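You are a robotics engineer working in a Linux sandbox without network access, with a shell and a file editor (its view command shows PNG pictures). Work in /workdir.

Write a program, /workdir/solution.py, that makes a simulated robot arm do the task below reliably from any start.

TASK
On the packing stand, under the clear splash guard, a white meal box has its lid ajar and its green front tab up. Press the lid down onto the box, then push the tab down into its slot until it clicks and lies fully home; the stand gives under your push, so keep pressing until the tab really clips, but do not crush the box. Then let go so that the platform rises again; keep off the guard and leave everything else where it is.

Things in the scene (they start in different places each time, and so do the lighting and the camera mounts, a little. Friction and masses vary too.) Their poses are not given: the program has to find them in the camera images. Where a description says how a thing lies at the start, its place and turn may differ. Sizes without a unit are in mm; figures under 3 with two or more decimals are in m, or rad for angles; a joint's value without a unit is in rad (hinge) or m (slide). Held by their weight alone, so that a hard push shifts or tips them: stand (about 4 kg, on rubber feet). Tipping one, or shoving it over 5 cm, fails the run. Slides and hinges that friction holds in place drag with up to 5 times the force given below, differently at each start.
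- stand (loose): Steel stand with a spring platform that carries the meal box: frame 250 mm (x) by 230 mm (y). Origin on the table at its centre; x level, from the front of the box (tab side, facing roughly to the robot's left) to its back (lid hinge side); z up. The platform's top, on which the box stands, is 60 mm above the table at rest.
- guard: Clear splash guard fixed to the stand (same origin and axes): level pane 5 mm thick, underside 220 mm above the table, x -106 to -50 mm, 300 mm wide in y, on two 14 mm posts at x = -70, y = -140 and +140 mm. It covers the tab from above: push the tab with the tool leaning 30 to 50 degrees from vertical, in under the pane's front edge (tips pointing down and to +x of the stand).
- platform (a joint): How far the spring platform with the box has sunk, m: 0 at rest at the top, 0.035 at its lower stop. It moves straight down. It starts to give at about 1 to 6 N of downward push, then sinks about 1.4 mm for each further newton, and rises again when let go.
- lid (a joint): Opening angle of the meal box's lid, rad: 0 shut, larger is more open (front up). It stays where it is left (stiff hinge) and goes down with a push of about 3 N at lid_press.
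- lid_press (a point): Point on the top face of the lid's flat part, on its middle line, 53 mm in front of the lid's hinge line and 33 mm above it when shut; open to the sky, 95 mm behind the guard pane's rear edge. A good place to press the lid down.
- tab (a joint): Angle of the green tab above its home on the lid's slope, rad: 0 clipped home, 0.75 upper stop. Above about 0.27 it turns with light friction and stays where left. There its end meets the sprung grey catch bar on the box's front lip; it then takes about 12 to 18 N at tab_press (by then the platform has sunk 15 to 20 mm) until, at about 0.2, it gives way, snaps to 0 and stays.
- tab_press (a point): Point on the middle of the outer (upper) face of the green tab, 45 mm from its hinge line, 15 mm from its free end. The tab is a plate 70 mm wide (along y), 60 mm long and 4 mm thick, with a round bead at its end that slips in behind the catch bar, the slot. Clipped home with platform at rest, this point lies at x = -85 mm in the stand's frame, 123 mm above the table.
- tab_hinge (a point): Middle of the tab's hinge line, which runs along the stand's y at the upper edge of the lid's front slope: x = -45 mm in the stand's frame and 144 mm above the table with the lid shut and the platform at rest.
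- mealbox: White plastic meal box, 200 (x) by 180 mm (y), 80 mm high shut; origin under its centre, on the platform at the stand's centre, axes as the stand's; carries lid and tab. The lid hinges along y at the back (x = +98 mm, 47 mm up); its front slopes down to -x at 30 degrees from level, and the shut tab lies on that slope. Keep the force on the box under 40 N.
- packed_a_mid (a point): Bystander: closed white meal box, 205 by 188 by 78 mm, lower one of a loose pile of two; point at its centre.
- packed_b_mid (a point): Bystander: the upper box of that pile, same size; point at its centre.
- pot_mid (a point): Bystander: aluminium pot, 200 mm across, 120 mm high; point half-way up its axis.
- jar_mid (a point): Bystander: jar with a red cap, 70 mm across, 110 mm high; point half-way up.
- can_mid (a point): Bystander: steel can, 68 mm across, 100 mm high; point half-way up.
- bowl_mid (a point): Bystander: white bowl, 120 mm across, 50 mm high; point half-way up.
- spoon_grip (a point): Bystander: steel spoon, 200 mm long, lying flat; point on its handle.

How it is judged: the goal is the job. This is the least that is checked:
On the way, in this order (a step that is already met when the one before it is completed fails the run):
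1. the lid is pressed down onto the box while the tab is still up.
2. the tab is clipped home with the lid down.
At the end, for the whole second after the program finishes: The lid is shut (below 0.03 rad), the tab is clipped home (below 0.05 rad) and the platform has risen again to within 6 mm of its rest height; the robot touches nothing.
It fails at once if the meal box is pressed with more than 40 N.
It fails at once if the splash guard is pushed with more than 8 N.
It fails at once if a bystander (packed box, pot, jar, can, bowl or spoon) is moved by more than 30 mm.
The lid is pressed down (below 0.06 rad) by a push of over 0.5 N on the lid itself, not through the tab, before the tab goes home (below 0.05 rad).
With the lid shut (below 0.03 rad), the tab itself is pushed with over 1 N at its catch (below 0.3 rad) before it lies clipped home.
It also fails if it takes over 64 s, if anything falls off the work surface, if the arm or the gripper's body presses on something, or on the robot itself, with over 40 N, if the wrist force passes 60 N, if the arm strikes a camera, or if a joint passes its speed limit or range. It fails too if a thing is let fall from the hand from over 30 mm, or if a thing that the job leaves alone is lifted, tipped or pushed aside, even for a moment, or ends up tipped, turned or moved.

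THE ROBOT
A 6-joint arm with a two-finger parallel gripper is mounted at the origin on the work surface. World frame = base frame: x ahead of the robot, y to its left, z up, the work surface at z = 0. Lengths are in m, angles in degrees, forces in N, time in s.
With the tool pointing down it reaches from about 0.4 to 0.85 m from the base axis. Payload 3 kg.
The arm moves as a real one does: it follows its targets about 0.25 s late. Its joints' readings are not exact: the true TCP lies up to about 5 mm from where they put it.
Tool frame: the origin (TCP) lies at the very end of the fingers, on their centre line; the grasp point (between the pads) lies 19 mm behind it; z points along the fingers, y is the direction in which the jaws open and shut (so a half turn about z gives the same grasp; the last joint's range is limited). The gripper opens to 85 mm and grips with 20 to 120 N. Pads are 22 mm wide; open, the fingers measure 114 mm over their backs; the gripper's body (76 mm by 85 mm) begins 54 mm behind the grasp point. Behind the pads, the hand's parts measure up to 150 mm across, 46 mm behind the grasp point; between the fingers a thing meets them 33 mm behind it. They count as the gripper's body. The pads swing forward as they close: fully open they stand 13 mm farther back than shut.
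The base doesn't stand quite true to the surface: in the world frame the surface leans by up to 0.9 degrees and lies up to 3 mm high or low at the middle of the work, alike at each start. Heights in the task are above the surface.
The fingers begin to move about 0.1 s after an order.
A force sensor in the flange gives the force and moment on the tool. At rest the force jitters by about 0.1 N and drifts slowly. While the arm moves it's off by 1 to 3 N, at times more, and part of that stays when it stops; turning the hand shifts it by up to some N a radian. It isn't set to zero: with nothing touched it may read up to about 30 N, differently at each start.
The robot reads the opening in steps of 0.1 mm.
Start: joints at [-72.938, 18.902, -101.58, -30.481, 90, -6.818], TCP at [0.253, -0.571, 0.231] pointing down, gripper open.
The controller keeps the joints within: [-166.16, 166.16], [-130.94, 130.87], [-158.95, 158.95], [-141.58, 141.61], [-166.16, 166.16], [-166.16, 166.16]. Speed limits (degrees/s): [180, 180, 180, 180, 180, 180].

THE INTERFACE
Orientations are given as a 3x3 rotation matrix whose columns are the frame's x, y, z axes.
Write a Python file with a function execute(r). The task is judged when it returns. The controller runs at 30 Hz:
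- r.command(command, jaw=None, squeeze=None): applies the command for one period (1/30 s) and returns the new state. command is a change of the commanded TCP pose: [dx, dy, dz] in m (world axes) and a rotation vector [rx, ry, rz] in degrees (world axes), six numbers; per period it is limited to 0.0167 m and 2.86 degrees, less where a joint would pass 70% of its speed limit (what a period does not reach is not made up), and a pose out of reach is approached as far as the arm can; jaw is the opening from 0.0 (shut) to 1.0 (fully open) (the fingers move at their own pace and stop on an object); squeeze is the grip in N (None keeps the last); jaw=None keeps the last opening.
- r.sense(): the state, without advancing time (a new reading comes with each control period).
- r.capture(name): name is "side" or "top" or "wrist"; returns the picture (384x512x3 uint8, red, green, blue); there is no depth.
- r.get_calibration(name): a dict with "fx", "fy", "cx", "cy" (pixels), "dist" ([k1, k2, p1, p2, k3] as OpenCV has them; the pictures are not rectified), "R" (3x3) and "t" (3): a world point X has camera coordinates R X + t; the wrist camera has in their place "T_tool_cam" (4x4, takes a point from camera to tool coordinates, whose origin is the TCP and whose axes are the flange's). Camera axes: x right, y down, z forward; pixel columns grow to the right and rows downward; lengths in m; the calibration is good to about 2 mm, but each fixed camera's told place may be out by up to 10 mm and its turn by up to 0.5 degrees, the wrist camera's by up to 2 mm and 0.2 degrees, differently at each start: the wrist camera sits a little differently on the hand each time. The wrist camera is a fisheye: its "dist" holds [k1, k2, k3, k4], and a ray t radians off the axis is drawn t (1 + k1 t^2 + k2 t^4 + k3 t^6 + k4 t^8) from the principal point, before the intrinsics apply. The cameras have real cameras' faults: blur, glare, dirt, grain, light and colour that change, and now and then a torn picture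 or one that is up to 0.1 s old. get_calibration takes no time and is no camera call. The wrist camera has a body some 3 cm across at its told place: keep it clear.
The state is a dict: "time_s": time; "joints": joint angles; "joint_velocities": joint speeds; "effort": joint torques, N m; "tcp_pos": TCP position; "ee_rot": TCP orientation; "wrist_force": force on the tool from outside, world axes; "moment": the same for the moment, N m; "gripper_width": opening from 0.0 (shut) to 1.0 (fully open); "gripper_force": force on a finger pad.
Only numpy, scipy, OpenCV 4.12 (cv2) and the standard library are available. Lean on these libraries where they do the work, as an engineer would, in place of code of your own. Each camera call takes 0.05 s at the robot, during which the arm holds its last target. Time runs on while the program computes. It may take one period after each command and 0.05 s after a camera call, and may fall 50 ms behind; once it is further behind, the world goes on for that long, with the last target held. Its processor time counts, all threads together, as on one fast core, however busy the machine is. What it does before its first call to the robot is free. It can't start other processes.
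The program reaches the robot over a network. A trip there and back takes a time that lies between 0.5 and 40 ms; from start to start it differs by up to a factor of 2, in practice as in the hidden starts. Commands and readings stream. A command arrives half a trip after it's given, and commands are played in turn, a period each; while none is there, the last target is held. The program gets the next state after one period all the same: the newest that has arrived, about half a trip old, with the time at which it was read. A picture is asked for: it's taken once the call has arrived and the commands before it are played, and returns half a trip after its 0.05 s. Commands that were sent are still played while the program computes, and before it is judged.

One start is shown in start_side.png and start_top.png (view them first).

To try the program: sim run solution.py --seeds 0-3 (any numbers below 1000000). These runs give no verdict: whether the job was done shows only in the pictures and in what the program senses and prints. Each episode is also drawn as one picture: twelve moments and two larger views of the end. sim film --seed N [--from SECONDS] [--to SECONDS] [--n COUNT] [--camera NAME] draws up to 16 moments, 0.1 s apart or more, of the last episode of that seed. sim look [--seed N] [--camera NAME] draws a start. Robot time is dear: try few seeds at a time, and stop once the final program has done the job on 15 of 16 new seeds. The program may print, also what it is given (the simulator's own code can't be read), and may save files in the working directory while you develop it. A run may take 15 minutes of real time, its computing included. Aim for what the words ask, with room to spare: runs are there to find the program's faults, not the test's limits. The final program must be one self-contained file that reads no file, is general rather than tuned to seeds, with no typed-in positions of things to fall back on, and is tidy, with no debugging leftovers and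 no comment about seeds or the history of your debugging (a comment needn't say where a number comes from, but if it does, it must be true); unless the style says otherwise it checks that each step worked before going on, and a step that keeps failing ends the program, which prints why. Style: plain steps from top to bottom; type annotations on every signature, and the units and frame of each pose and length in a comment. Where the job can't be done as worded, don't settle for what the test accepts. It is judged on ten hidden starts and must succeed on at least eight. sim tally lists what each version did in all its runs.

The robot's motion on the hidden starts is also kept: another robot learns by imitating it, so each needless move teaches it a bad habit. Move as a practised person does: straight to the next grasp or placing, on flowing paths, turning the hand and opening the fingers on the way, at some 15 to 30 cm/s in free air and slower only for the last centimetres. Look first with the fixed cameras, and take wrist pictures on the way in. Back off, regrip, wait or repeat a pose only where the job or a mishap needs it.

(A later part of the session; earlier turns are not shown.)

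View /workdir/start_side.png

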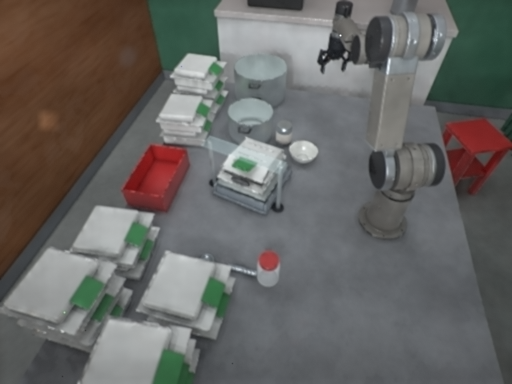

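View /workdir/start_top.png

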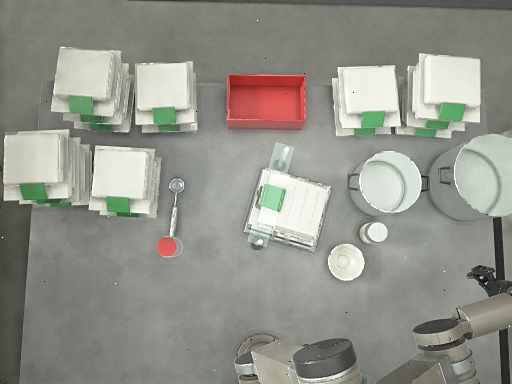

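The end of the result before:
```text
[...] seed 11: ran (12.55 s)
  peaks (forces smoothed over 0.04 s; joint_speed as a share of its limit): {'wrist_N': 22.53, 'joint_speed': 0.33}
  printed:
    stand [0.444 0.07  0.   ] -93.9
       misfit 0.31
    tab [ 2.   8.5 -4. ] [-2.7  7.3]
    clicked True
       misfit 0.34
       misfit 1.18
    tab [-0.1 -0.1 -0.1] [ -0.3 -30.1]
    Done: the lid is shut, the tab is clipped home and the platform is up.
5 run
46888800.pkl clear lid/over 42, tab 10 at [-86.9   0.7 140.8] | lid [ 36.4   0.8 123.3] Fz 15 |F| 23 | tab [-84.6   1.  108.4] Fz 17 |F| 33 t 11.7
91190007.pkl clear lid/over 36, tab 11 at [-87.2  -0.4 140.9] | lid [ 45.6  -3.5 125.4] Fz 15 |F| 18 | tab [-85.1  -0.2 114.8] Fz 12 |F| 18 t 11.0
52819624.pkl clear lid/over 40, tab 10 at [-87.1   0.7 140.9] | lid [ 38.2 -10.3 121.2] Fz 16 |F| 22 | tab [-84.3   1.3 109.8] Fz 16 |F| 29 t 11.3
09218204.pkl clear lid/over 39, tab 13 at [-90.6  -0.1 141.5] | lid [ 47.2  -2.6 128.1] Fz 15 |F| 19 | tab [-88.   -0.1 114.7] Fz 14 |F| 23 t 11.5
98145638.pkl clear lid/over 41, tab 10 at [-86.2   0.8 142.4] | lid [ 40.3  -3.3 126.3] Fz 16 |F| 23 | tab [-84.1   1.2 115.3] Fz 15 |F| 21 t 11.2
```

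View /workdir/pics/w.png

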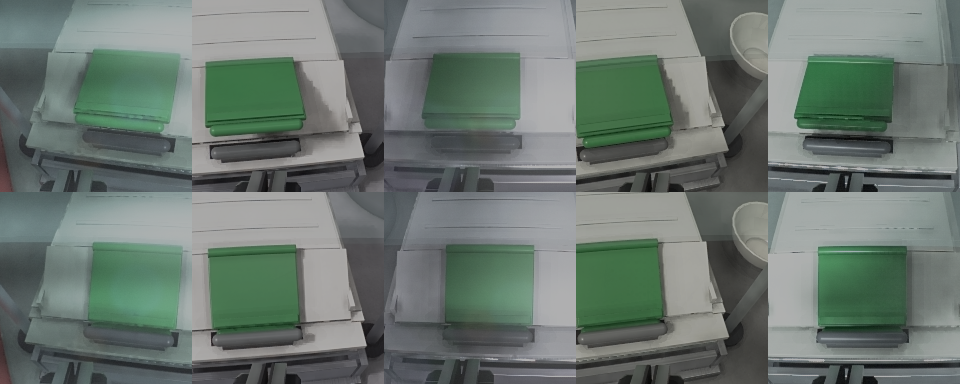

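```bash
cd /workdir; cat > inj.py <<'E'

_pl=press_lid;_pt2=press_tab;_n=[0,0]
def press_lid(arm,stand,way,force):
    global FIRM_FORCE
    _n[0]+=1
    if _n[0]==1: FIRM_FORCE=-99;force=-9
    _pl(arm,stand,way,force);FIRM_FORCE=8.
def press_tab(*a):
    global MAX_DOWN_FORCE
    _n[1]+=1;MAX_DOWN_FORCE=7. if _n[1]==1 else 24.
    return _pt2(*a)
E
cat solution.py dev_tail.py inj.py rec.py > dev_inj.py; sim run dev_inj.py --seeds 12; ls -t pics/film_*_108.png | head -1 | xargs -I{} cp {} pics/f.png; python3 an.py 1
```

View /workdir/pics/f.png

```bash
cd /workdir; cat solution.py; awk 'length>100' solution.py
```

```text
seed 12: ran (21.28 s)
  peaks (forces smoothed over 0.04 s; joint_speed as a share of its limit): {'wrist_N': 31.54, 'joint_speed': 0.48}
  printed:
    stand [0.565 0.037 0.   ] -129.3
       misfit 0.43
    tab [14.3  7.4 14.3] [1.4 2.7]
       misfit 0.33
    tab [-6.  -0.3  0.1] [-0.4 -3.2]
    clicked False
       misfit 1.60
       misfit 0.42
    tab [-0.1 -0.1  0.8] [  0.5 -14.8]
    clicked False
       misfit 0.51
       misfit 1.98
    tab [0.3 0.1 0.3] [  0.  -30.4]
    Done: the lid is shut, the tab is clipped home and the platform is up.
    /workdir/data/r_1799217298822572642.pkl
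seed 12 drawn, picture: /workdir/pics/film_31_12.png
1 run
22572642.pkl clear lid/over 27, tab 20 at [-95.4  -0.1 136.9] | lid [ 37.  -10.2 146.8] Fz 2 |F| 3 | tab [-93.6   0.1  94. ] Fz 14 |F| 33 t 19.9
```

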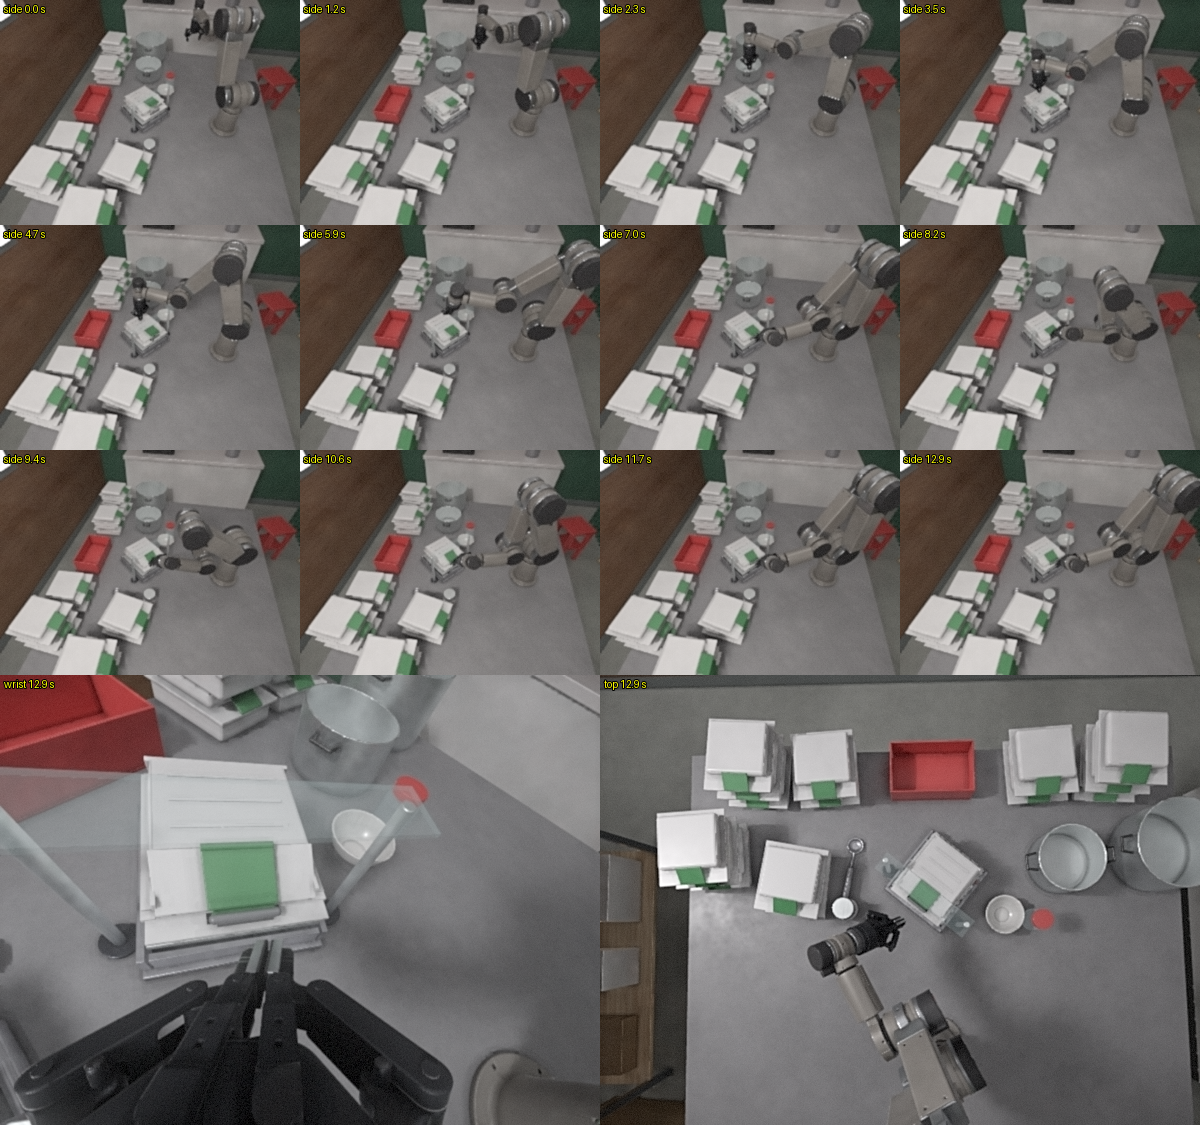

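```text
"""Press a meal box's lid shut, then clip its green tab home under the splash guard.

Units: m, rad, N and s, unless a name or comment says otherwise.
World frame: the robot's base frame, z up.
Stand frame: origin on the table under the box's centre, x from the tab to the lid's hinge, z up.
Hand pose: [x, y, z, yaw, lean, tilt]: the TCP in the world frame, the turn about world z, the
    lean of the fingers from straight down towards the yaw direction, and their sideways tilt
    within the flat plane of the hand.
Tab pose: [x, y, z, yaw, slope]: the middle of the tab's hinge line in the world frame, the
    stand's turn about world z, and the rise of the tab's free end above level.
"""
from dataclasses import dataclass
from typing import Any, Iterator

import cv2
import numpy as np
from scipy.interpolate import BSpline, PchipInterpolator
from scipy.optimize import least_squares
from scipy.spatial.transform import Rotation

Array = np.ndarray

# The box: points in m in the stand frame, with the platform at rest.
TAB_HINGE = np.array([-0.045, 0.0, 0.144])       # lid shut
TAB_HINGE_AJAR = np.array([-0.039, 0.0, 0.162])  # lid ajar by about 0.13 rad
TAB_HOME_SLOPE = np.radians(-30.0)               # rad, slope of the clipped tab
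TAB_CATCH_SLOPE = TAB_HOME_SLOPE + 0.27          # rad, slope of the tab lying on its catch
PLATFORM_GIVE = 0.0014                           # m that the platform sinks per N

# The arm's links, m.
SHOULDER_HEIGHT = 0.276        # above the base
UPPER_ARM = 0.362
FOREARM = 0.315
SIDE_OFFSET = 0.074            # of the wrist from the plane of the arm
WRIST_LENGTH = 0.232           # along joint 5's axis, from the forearm's end to the tool's axis
HAND_LENGTH = 0.227            # from joint 5's axis to the TCP

# The hand.
PERIOD = 1 / 30                # s per command
JAW = 0.03                     # share of the full opening: the fingers act as one pusher
LEAN = np.radians(48.0)        # rad from vertical, to reach in under the guard
MAX_LEAN = np.radians(49.0)    # rad from vertical, lean and tilt together
TIP_HALF_WIDTH = 0.011         # m from the TCP to the fingertips' lower edge
FREE_SPEED = 0.28              # m/s in free air
PUSH_SPEED = 0.035             # m/s when pushing
RELEASE_SPEED = 0.06           # m/s while the platform rises under the fingers
JOINT_SPEED = 90.0             # degrees/s
ACCELERATION = 0.7             # m/s^2, along and across a path
TURN_RADIUS = 0.22             # m of path length that one rad of turning counts for
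LOOK = (-0.170, 0.195)         # m, stand x and z of the TCP: sees the tab under the pane's edge

# The pushes.
LID_FORCES = (12.0, 18.0)      # N downward at which the first and second lid push stop
LID_SLANT = -0.3               # m along stand x per m down: follows the lid's arc
TAB_SLANT = 0.08               # m along stand x per m down: follows the tab's arc
FIRM_FORCE = 8.0               # N downward that show a firm contact
CATCH_HEIGHT = 0.131           # m, stand z of the TCP below which the tab has met its catch
CLICK_TRAVEL = 0.008           # m that the tab must give beyond the catch to count as clicked
MAX_DOWN_FORCE = 24.0          # N downward
MAX_FORCE = 28.0               # N in any direction
MAX_PUSH_TILT = np.radians(21.0)  # rad: any more and the gripper's body may meet the guard
TAB_TRIES = 3

# The pictures.
PICTURE_TRIES = 4
GREENNESS = (0.16, 0.10, 0.06, 0.035)  # shares by which a tab's green may exceed its red and blue
MAX_STAND_TURN = np.radians(66.0)      # rad by which the tab may face away from the robot's left


class StepFailed(Exception):
    """A step did not work; the message says why."""


def about_z(yaw: float) -> Array:
    """Rotation matrix for a turn of yaw (rad) about z."""
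    return Rotation.from_euler("z", yaw).as_matrix()


def tool_rotation(poses: Array) -> Rotation:
    """Tool orientation (world frame) of hand poses; the wrist camera is on the upper side."""
    return Rotation.from_euler("ZYX", poses[..., 3:] * [1, -1, 1] + [0, 0, np.pi])


def limiting_joints(poses: Array) -> Array:
    """Elbow bend, joint 4 and joint 6 (degrees) for each hand pose; the bend is 0 out of reach."""
    def dot(a: Array, b: Array) -> Array:
        return np.sum(a * b, axis=1)

    # Directions, and points in m, in the world frame.
    tool_x, tool_y, fingers = tool_rotation(poses).as_matrix().transpose(2, 0, 1)
    wrist = poses[:, :3] - HAND_LENGTH * fingers
    x, y = wrist[:, 0], wrist[:, 1]
    base_turn = np.arctan2(y, x) - np.arcsin(SIDE_OFFSET / np.hypot(x, y))
    ahead = np.c_[np.cos(base_turn), np.sin(base_turn), np.zeros(len(poses))]
    axis_5 = np.cross(fingers, np.cross([0.0, 0.0, 1.0], ahead))
    axis_5 /= np.linalg.norm(axis_5, axis=1, keepdims=True)
    forearm_end = wrist - WRIST_LENGTH * axis_5
    # The triangle of upper arm and forearm, m in the plane of the arm.
    out, up = dot(forearm_end, ahead), forearm_end[:, 2] - SHOULDER_HEIGHT
    cosine = (out ** 2 + up ** 2 - UPPER_ARM ** 2 - FOREARM ** 2) / (2 * UPPER_ARM * FOREARM)
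    bend = np.arccos(np.clip(cosine, -1.0, 1.0))
    forearm = np.arctan2(out, up) + np.arctan2(np.sin(bend), FOREARM / UPPER_ARM + np.cos(bend))
    joint_4 = np.arctan2(dot(axis_5, ahead), axis_5[:, 2]) - forearm
    joint_6 = np.arctan2(-dot(axis_5, tool_y), dot(axis_5, tool_x))
    return np.degrees(np.c_[bend, joint_4, joint_6])


@dataclass
class Stand:
    """Where the stand is."""

    origin: Array  # m, world frame
    yaw: float     # rad about world z

    @staticmethod
    def from_tab(tab: Array, hinge: Array) -> "Stand":
        """The stand that puts its point hinge (m, stand frame) at the tab pose."""
        return Stand(tab[:3] - about_z(tab[3]) @ hinge, float(tab[3]))

    def to_world(self, points: Array) -> Array:
        """Points in m, from the stand frame to the world frame."""
        return points @ about_z(self.yaw).T + self.origin

    def hand(self, x: float, z: float, lean: float = 0.0, tilt: float = 0.0) -> Array:
        """Hand pose with the TCP at x, z (m, stand frame) on the stand's middle plane."""
        lean = min(lean, np.arccos(np.cos(MAX_LEAN) / np.cos(tilt)))
        return np.r_[self.to_world(np.array([x, 0.0, z])), self.yaw, lean, tilt]

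    def least_tilt(self, places: list[tuple[float, float]], room: float) -> float:
        """The least tilt (rad) that keeps the joints about room (degrees) from their limits.

        places are the x and z (m, stand frame) to which the leaning hand has to take the TCP.
        """
        tilts = np.radians(np.arange(-30, 31, 2))
        poses = np.array([self.hand(x, z, LEAN, tilt) for tilt in tilts for x, z in places])
        bend, joint_4, joint_6 = np.abs(limiting_joints(poses)).T
        # An almost straight elbow turns fast and needs more room; joint 6 moves little here.
        rooms = np.c_[bend / 5.0, 156.0 - bend, 141.0 - joint_4, 2.0 * (166.0 - joint_6)]
        tightest = np.minimum(rooms.reshape(len(tilts), -1).min(axis=1), room)
        return float(tilts[np.argmax(tightest - 0.1 * np.degrees(abs(tilts)))])

    def downward(self, slant: float) -> Array:
        """Change of hand pose for 1 m down and slant m along the stand's x."""
        return np.r_[about_z(self.yaw) @ [slant, 0.0, -1.0], 0.0, 0.0, 0.0]


# ---------------------------------------------------------------- seeing

class View:
    """A picture, with the pose and lens of the camera that took it."""

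    def __init__(self, r: Any, name: str) -> None:
        self.image = cv2.medianBlur(r.capture(name), 3)
        white = np.percentile(self.image[::8, ::8].reshape(-1, 3), 95, axis=0) + 1.0
        red, green, blue = cv2.split(self.image * (white.mean() / white).astype(np.float32))
        self.greenness = (green - np.maximum(red, blue)) / (green + 10.0)
        cal = r.get_calibration(name)
        self.matrix = np.array([[cal["fx"], 0, cal["cx"]], [0, cal["fy"], cal["cy"]], [0, 0, 1]])
        self.dist = np.asarray(cal["dist"], float)
        # A world point X (m) has the camera coordinates rot @ X + shift.
        if name == "wrist":
            state = r.sense()
            tool_cam = np.asarray(cal["T_tool_cam"])
            self.lens = cv2.fisheye
            self.rot = (state["ee_rot"] @ tool_cam[:3, :3]).T
            self.shift = -self.rot @ (state["tcp_pos"] + state["ee_rot"] @ tool_cam[:3, 3])
        else:
            self.lens = cv2
            self.rot, self.shift = np.asarray(cal["R"]), np.asarray(cal["t"])

    def project(self, points: Array) -> Array:
        """Pixels of points (m, world frame)."""
        return self.lens.projectPoints(points.reshape(-1, 1, 3), cv2.Rodrigues(self.rot)[0],
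                                       self.shift, self.matrix, self.dist)[0][:, 0]

    def undistort(self, pixels: Array) -> Array:
        """Camera x/z and y/z of the rays through pixels."""
        return self.lens.undistortPoints(pixels.reshape(-1, 1, 2).astype(float),
                                         self.matrix, self.dist)[:, 0]

    def at_height(self, pixels: Array, height: float) -> Array:
        """Points (m, world frame) where the rays through pixels reach world z = height (m)."""
        rays = np.c_[self.undistort(pixels), np.ones(len(pixels))] @ self.rot
        eye = -self.rot.T @ self.shift
        return eye + rays * (height - eye[2]) / rays[:, 2:]

    def brightness(self, points: Array) -> Array:
        """Grey levels seen at points (m, world frame)."""
        rows, columns = self.image.shape[:2]
        u, v = np.clip(np.round(self.project(points)), 0, [columns - 1, rows - 1]).astype(int).T
        return self.image[v, u].mean(axis=1)


def green_patches(view: View, greenness: float, min_area: float) -> list[Array]:
    """Outlines (pixels) of the patches of at least this greenness and min_area pixels."""
    mask = (view.greenness > greenness).astype(np.uint8)
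    mask = cv2.morphologyEx(mask, cv2.MORPH_OPEN, np.ones((3, 3), np.uint8))
    contours, _ = cv2.findContours(mask, cv2.RETR_EXTERNAL, cv2.CHAIN_APPROX_NONE)
    return [c[:, 0] for c in contours if cv2.contourArea(c) >= min_area]


def sharp_outline(view: View, patch: Array) -> Array:
    """Convex outline (sub-pixel) of a green patch, drawn at half the local contrast."""
    zoom = 3

    def square(pixels: int) -> Array:
        return np.ones((pixels * zoom + 1, pixels * zoom + 1), np.uint8)

    margin = int(np.ptp(patch, axis=0).max()) // 7 + 2
    low, high = np.maximum(patch.min(axis=0) - margin, 0), patch.max(axis=0) + margin + 1
    crop = view.image[low[1]:high[1], low[0]:high[0]].astype(np.float32) + 1.0
    rim = np.vstack([crop[0], crop[-1], crop[:, 0], crop[:, -1]])
    crop /= np.median(rim / rim.mean(axis=1, keepdims=True), axis=0)  # the lid around is white
    green = crop[..., 1] - (crop[..., 0] + crop[..., 2]) / 2
    floor = 0.22 * np.percentile(green, 85)
    green = cv2.resize(cv2.GaussianBlur(green, (0, 0), 0.6), None, fx=zoom, fy=zoom)
    mask = (green > np.maximum(0.5 * cv2.dilate(green, square(4)), floor)).astype(np.uint8)
    mask = cv2.morphologyEx(mask, cv2.MORPH_OPEN, square(2))
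    mask = cv2.morphologyEx(mask, cv2.MORPH_CLOSE, square(4))
    contours, _ = cv2.findContours(mask, cv2.RETR_EXTERNAL, cv2.CHAIN_APPROX_SIMPLE)
    if not contours:
        return patch
    return (cv2.convexHull(max(contours, key=cv2.contourArea))[:, 0] + 0.5) / zoom - 0.5 + low


def tab_shape() -> Array:
    """Points that span the level tab (m, from the middle of its hinge, stand axes)."""
    angles = np.linspace(0, 2 * np.pi, 16, endpoint=False)
    ring = np.c_[np.cos(angles), np.zeros(16), np.sin(angles)]
    plate = [[-0.059, 0.035, 0.002], [-0.059, 0.035, -0.002]]
    knuckle = 0.0035 * ring + [0.0, 0.035, 0.0]
    bead = [0.004 * np.cos(a) * ring + [-0.0645, 0.028 + 0.004 * np.sin(a), -0.0005]
            for a in (0.0, 0.6, 1.2)]
    half = np.vstack([plate, knuckle, *bead])
    return np.vstack([half, half * [1, -1, 1]])


TAB_SHAPE = tab_shape()
CLIPPED_SHAPE = np.maximum(TAB_SHAPE, [-0.0644, -1, -1])  # the catch bar hides half the bead


def fit_tab(view: View, outline: Array, shape: Array, guess: Array,
            spread: Array) -> tuple[Array, float]:
    """Tab pose at which shape best explains an outline (pixels), and the misfit (rms, pixels).

    Shape and outline are compared by how far they reach in 32 directions of the picture.
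    guess is a tab pose, and spread (m and rad) says how far off each part of it may be.
    """
    angles = np.linspace(0, 2 * np.pi, 32, endpoint=False)
    directions = view.matrix[0, 0] * np.array([np.cos(angles), np.sin(angles)])
    seen = (view.undistort(outline) @ directions).max(axis=0)

    def misfit(tab: Array) -> Array:
        points = Rotation.from_euler("ZY", tab[3:]).apply(shape) + tab[:3]  # m, world frame
        points = points @ view.rot.T + view.shift                           # m, camera frame
        reach = (points[:, :2] / points[:, 2:] @ directions).max(axis=0)
        return np.r_[reach - seen, (tab - guess) / spread]

    fit = least_squares(misfit, guess, x_scale=[0.01, 0.01, 0.01, 0.1, 0.1], ftol=1e-4, max_nfev=25)
    return fit.x, float(np.sqrt(np.mean(fit.fun ** 2)))


def lid_evidence(view: View, stand: Stand) -> float:
    """The chance that a spot on this stand's white lid is brighter than one round its box."""
    steps = np.linspace(-1, 1, 7)
    # Sample points in m, stand frame.
    lid = [[0.025 + 0.04 * a, 0.06 * b, 0.15] for a in steps for b in steps]
    around = [[0.01 + 0.09 * a, y, 0.06] for a in steps for y in (-0.135, 0.135)]
    around += [[x, 0.09 * b, 0.06] for b in steps for x in (-0.155, 0.14)]
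    inside = view.brightness(stand.to_world(np.array(lid)))
    outside = view.brightness(stand.to_world(np.array(around)))
    return float(np.mean(inside[:, None] > outside + 2.0))


def possible_stands(view: View, patch: Array) -> Iterator[tuple[float, Stand]]:
    """The stands whose raised tab a patch seen from above could be, each with a score up to 1."""
    points = view.at_height(patch, TAB_HINGE_AJAR[2])[:, :2].astype(np.float32)  # m, world frame
    centre, sides, degrees = cv2.minAreaRect(points)
    size_error = float(np.linalg.norm(np.array(sides) - 0.070))  # m
    if size_error > 0.025:
        return
    unfilled = 1.0 - cv2.contourArea(points) / np.prod(sides)
    middle = TAB_HINGE_AJAR + (TAB_SHAPE.min(axis=0) + TAB_SHAPE.max(axis=0)) / 2  # m, stand frame
    for yaw in np.radians(degrees % 90.0 - np.array([90.0, 180.0])):
        if abs(yaw + np.pi / 2) < MAX_STAND_TURN:
            stand = Stand(np.r_[centre - (about_z(yaw) @ middle)[:2], 0.0], float(yaw))
            yield lid_evidence(view, stand) - 5.0 * size_error - 0.5 * unfilled, stand


def find_stand(r: Any) -> Stand:
    """Find the stand with the top camera: of all green tabs, the one that faces left."""
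    for _ in range(PICTURE_TRIES):
        view = View(r, "top")
        patches = [patch for level in GREENNESS for patch in green_patches(view, level, 200)]
        scored = [pair for patch in patches for pair in possible_stands(view, patch)]
        score, stand = max(scored, key=lambda pair: pair[0], default=(0.0, None))
        if score > 0.7:
            return stand
    raise StepFailed("the top camera does not show the meal box on its stand")


def measure_tab(r: Any, stand: Stand, states: list[tuple[Array, float]], spread: Array) -> Array:
    """Tab pose from the wrist camera, in whichever of the states fits the picture best.

    A state is a shape and a slope (rad); spread (m and rad) says how far the tab pose may differ
    from what the stand and that slope give.
    """
    hinge = stand.to_world(TAB_HINGE)
    best, best_misfit = None, 2.5  # pixels
    expected = stand.to_world(TAB_HINGE + TAB_SHAPE.mean(axis=0))  # m, world frame
    for greenness in np.roll(GREENNESS, -1):
        view = View(r, "wrist")
        patches = green_patches(view, greenness, 1500)
        if not patches:
            continue
        patch = min(patches, key=lambda p: np.linalg.norm(p.mean(axis=0) - view.project(expected)))
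        outline = sharp_outline(view, patch)
        for shape, slope in states:
            tab, misfit = fit_tab(view, outline, shape, np.r_[hinge, stand.yaw, slope], spread)
            if misfit < best_misfit and np.linalg.norm(tab[:3] - hinge) < 0.05:
                best, best_misfit = tab, misfit
        if best_misfit < 1.0:
            break
    if best is None:
        raise StepFailed("the wrist camera does not show the tab clearly")
    return best


# ---------------------------------------------------------------- moving

class Arm:
    """Streams hand poses to the robot and keeps its newest state."""

    def __init__(self, r: Any) -> None:
        self.r = r
        self.state = r.sense()
        x_axis = self.state["ee_rot"][:, 0]
        # The commanded hand pose, and the commanded tool orientation (world frame).
        self.pose = np.r_[self.state["tcp_pos"], np.arctan2(x_axis[1], x_axis[0]), 0.0, 0.0]
        self.rotation = tool_rotation(self.pose)

    def step(self, pose: Array) -> None:
        """Command a hand pose for one period."""
        rotation = tool_rotation(pose)
        turn = (rotation * self.rotation.inv()).as_rotvec(degrees=True)
        self.state = self.r.command(np.r_[pose[:3] - self.pose[:3], turn], jaw=JAW, squeeze=40.0)
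        self.pose, self.rotation = pose, rotation

    def sweep(self, corners: list[Array], speed: float = FREE_SPEED,
              start_speed: float = 0.0, end_speed: float = 0.0) -> None:
        """Move on a smooth curve inside the corners (hand poses) to the last one; speeds in m/s."""
        controls = np.vstack([self.pose, *corners])
        degree = min(3, len(corners))
        knots = np.r_[[0] * degree, np.linspace(0, 1, len(controls) - degree + 1), [1] * degree]
        poses = BSpline(knots, controls, degree)(np.linspace(0, 1, 200))
        chords = np.diff(poses * np.repeat([1.0, TURN_RADIUS], 3), axis=0)
        lengths = np.linalg.norm(chords, axis=1) + 1e-9
        bends = np.linalg.norm(np.diff(chords / lengths[:, None], axis=0), axis=1) / lengths[1:]
        limits = np.minimum(speed, np.sqrt(ACCELERATION / (bends + 1e-6)))
        joint_turns = abs(np.diff(limiting_joints(poses), axis=0)).max(axis=1) + 1e-9  # degrees
        limits = np.minimum(limits, (JOINT_SPEED * lengths / joint_turns)[1:])
        limits = np.r_[start_speed, limits, end_speed]
        # At each point, the highest speed from which every other point's limit can be met.
        along = np.r_[0.0, np.cumsum(lengths)]
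        speeds = np.sqrt(limits ** 2 + 2 * ACCELERATION * abs(along[:, None] - along)).min(axis=1)
        times = np.r_[0.0, np.cumsum(2 * lengths / (speeds[1:] + speeds[:-1]))]
        ticks = np.linspace(0, times[-1], int(np.ceil(times[-1] / PERIOD)) + 1)
        for pose in PchipInterpolator(times, poses)(ticks[1:]):
            self.step(pose)

    def settle(self) -> None:
        """Let the arm catch up with its target, and go on from where it really is."""
        for _ in range(20):
            self.step(self.pose)
            if np.linalg.norm(self.state["tcp_pos"] - self.pose[:3]) < 0.0015:
                break
        self.pose = np.r_[self.state["tcp_pos"], self.pose[3:]]
        self.rotation = Rotation.from_matrix(self.state["ee_rot"])

    def push(self, direction: Array, lowest: float) -> Iterator[tuple[float, float]]:
        """Push along direction, yielding the TCP's world z (m) and the downward force (N).

        Ends at a force limit, or when the target reaches world z = lowest (m). The sensor's zero
        comes from the first periods, in which the lagging hand is still in free air.
        """
        heights, forces = [], []
        down = 0.0
        while self.pose[2] > lowest:
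            speed = np.interp(down, [14.0, 22.0], [PUSH_SPEED, PUSH_SPEED / 3])
            self.step(self.pose + direction * speed * PERIOD)
            heights.append(self.state["tcp_pos"][2])
            forces.append(self.state["wrist_force"])
            if len(forces) < 7:
                continue
            force = np.median(forces[-3:], axis=0) - np.median(forces[:6], axis=0)
            down = float(force[2])
            yield float(heights[-2]), down
            if down > MAX_DOWN_FORCE or np.linalg.norm(force) > MAX_FORCE:
                return

    def release(self, direction: Array, down: float) -> None:
        """Back up against direction until a platform loaded with down (N) has risen again."""
        rise = PLATFORM_GIVE * max(down, 0.0) + 0.008  # m, including the target's lead
        for _ in range(int(np.ceil(rise / (RELEASE_SPEED * PERIOD)))):
            self.step(self.pose - direction * RELEASE_SPEED * PERIOD)


# ---------------------------------------------------------------- the steps
# The numbers given to stand.hand are x and z in m in the stand frame, then lean and tilt in rad.

def look_pose(stand: Stand) -> Array:
    """Hand pose in front of the guard, from which the wrist camera sees the whole tab."""
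    return stand.hand(*LOOK, LEAN, stand.least_tilt([LOOK], room=8.0))


def over_guard(stand: Stand, tilt: float) -> list[Array]:
    """Corners (hand poses) of the arc from above the lid to the front, where tilt (rad) is due."""
    return [stand.hand(0.035, 0.275, 0.1 * LEAN), stand.hand(-0.070, 0.275, 0.6 * LEAN, 0.6 * tilt),
            stand.hand(-0.165, 0.272, LEAN, tilt)]


def press_lid(arm: Arm, stand: Stand, way_in: list[Array], force: float) -> None:
    """Come in by the corners way_in, press the lid with force (N), and go round the guard."""
    look = look_pose(stand)
    arm.sweep([*way_in, stand.hand(0.066, 0.205), stand.hand(0.053, 0.163)], end_speed=PUSH_SPEED)
    down = 0.0
    for _, down in arm.push(stand.downward(LID_SLANT), lowest=stand.origin[2] + 0.098):
        if down > force:
            break
    arm.release(stand.downward(0.0), down)
    arm.sweep([stand.hand(0.038, 0.200), *over_guard(stand, look[5]), look],
              start_speed=RELEASE_SPEED)
    arm.settle()
    if down < FIRM_FORCE:
        raise StepFailed("the fingers did not meet the lid")


def shut_lid(r: Any, arm: Arm, stand: Stand) -> Array:
    """Press the lid until the tab's hinge is seen at its shut height; returns the tab pose."""
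    way_in = [stand.hand(0.100, 0.280)]
    spread = np.array([0.1, 0.1, 0.1, 1.0, 1.0])  # m and rad: all of the tab pose is open
    for force in LID_FORCES:
        press_lid(arm, stand, way_in, force)
        tab = measure_tab(r, stand, [(TAB_SHAPE, 0.0)], spread)
        gap = tab[2] - TAB_HINGE[2]  # m
        if gap < 0.008:
            return tab
        stand = Stand.from_tab(tab, TAB_HINGE + [0.0, 0.0, gap])
        way_in = over_guard(stand, arm.pose[5])[::-1]
    raise StepFailed(f"the lid stays open by {gap * 1000:.0f} mm at the tab's hinge")


def press_tab(arm: Arm, stand: Stand, slope: float) -> bool:
    """Push down a tab that stands at slope (rad) and back out; returns whether it clicked."""
    look = arm.pose
    tilt = stand.least_tilt([(-0.095, 0.170), (-0.085, 0.105)], room=3.0)  # top and end of push
    if abs(tilt) > MAX_PUSH_TILT:
        raise StepFailed("the arm cannot reach in under the guard with the stand turned this way")
    # The fingertips' lower edge meets the tab this far (m) in front of its hinge. A tilt brings
    # one corner of the gripper's body nearer to the guard, so the hand then stays farther out.
    reach = 0.049 + 0.016 * abs(tilt)
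    # The TCP at that moment, m in the stand frame.
    x = TAB_HINGE[0] - reach + TIP_HALF_WIDTH * np.cos(LEAN)
    z = TAB_HINGE[2] + reach * np.tan(slope) + 0.002 + TIP_HALF_WIDTH * np.sin(LEAN)
    way_in = [(x - 0.024, z + 0.021), (x - 0.004, z + 0.014), (x - 0.001, z + 0.006)]
    arm.sweep([stand.hand(*place, LEAN, tilt) for place in way_in],
              speed=0.18, end_speed=PUSH_SPEED)

    # With the platform's sinking taken out, the TCP's height stands still while the tab is on
    # its catch and drops when it clicks. The arm's lag then presses it fully home.
    unloaded: list[float] = []
    down, clicked = 0.0, False
    for height, down in arm.push(stand.downward(TAB_SLANT), lowest=stand.origin[2] + 0.097):
        if unloaded or (down > FIRM_FORCE and height < stand.origin[2] + CATCH_HEIGHT):
            unloaded.append(height + PLATFORM_GIVE * down)
            clicked = np.median(unloaded[:3]) - max(unloaded[-3:]) > CLICK_TRAVEL
            if clicked:
                break
    arm.release(stand.downward(TAB_SLANT), down)
    arm.sweep([stand.hand(x - 0.006, 0.148, LEAN, tilt), stand.hand(*LOOK, LEAN, look[5])],
              speed=0.2, start_speed=RELEASE_SPEED)
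    arm.settle()
    return bool(clicked)


def clip_tab(r: Any, arm: Arm, tab: Array) -> None:
    """Push the tab (a tab pose) until it lies home, and check that the platform has risen."""
    stand = Stand.from_tab(tab, TAB_HINGE)
    states = [(CLIPPED_SHAPE, TAB_HOME_SLOPE), (TAB_SHAPE, TAB_CATCH_SLOPE)]
    spread = np.array([0.0005, 0.0005, 0.1, 1.0, 0.01])  # m and rad: the hinge can only sink
    for _ in range(TAB_TRIES):
        clicked = press_tab(arm, stand, tab[4])
        tab = measure_tab(r, stand, states, spread)
        if tab[4] < (TAB_HOME_SLOPE + TAB_CATCH_SLOPE) / 2:
            break
    else:
        raise StepFailed(f"the tab still lies on its catch (last push clicked: {clicked})")
    sunk = stand.to_world(TAB_HINGE)[2] - tab[2]  # m
    if sunk > 0.006:
        raise StepFailed(f"the platform seems to stay {sunk * 1000:.0f} mm down")


def execute(r: Any) -> None:
    """Find the box, shut its lid, clip its tab and let go."""
    try:
        stand = find_stand(r)
        arm = Arm(r)
        tab = shut_lid(r, arm, stand)
        clip_tab(r, arm, tab)
    except StepFailed as reason:
        print(f"Stopped: {reason}.")
    else:
        print("Done: the lid is shut, the tab is clipped home and the platform is up.")
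```

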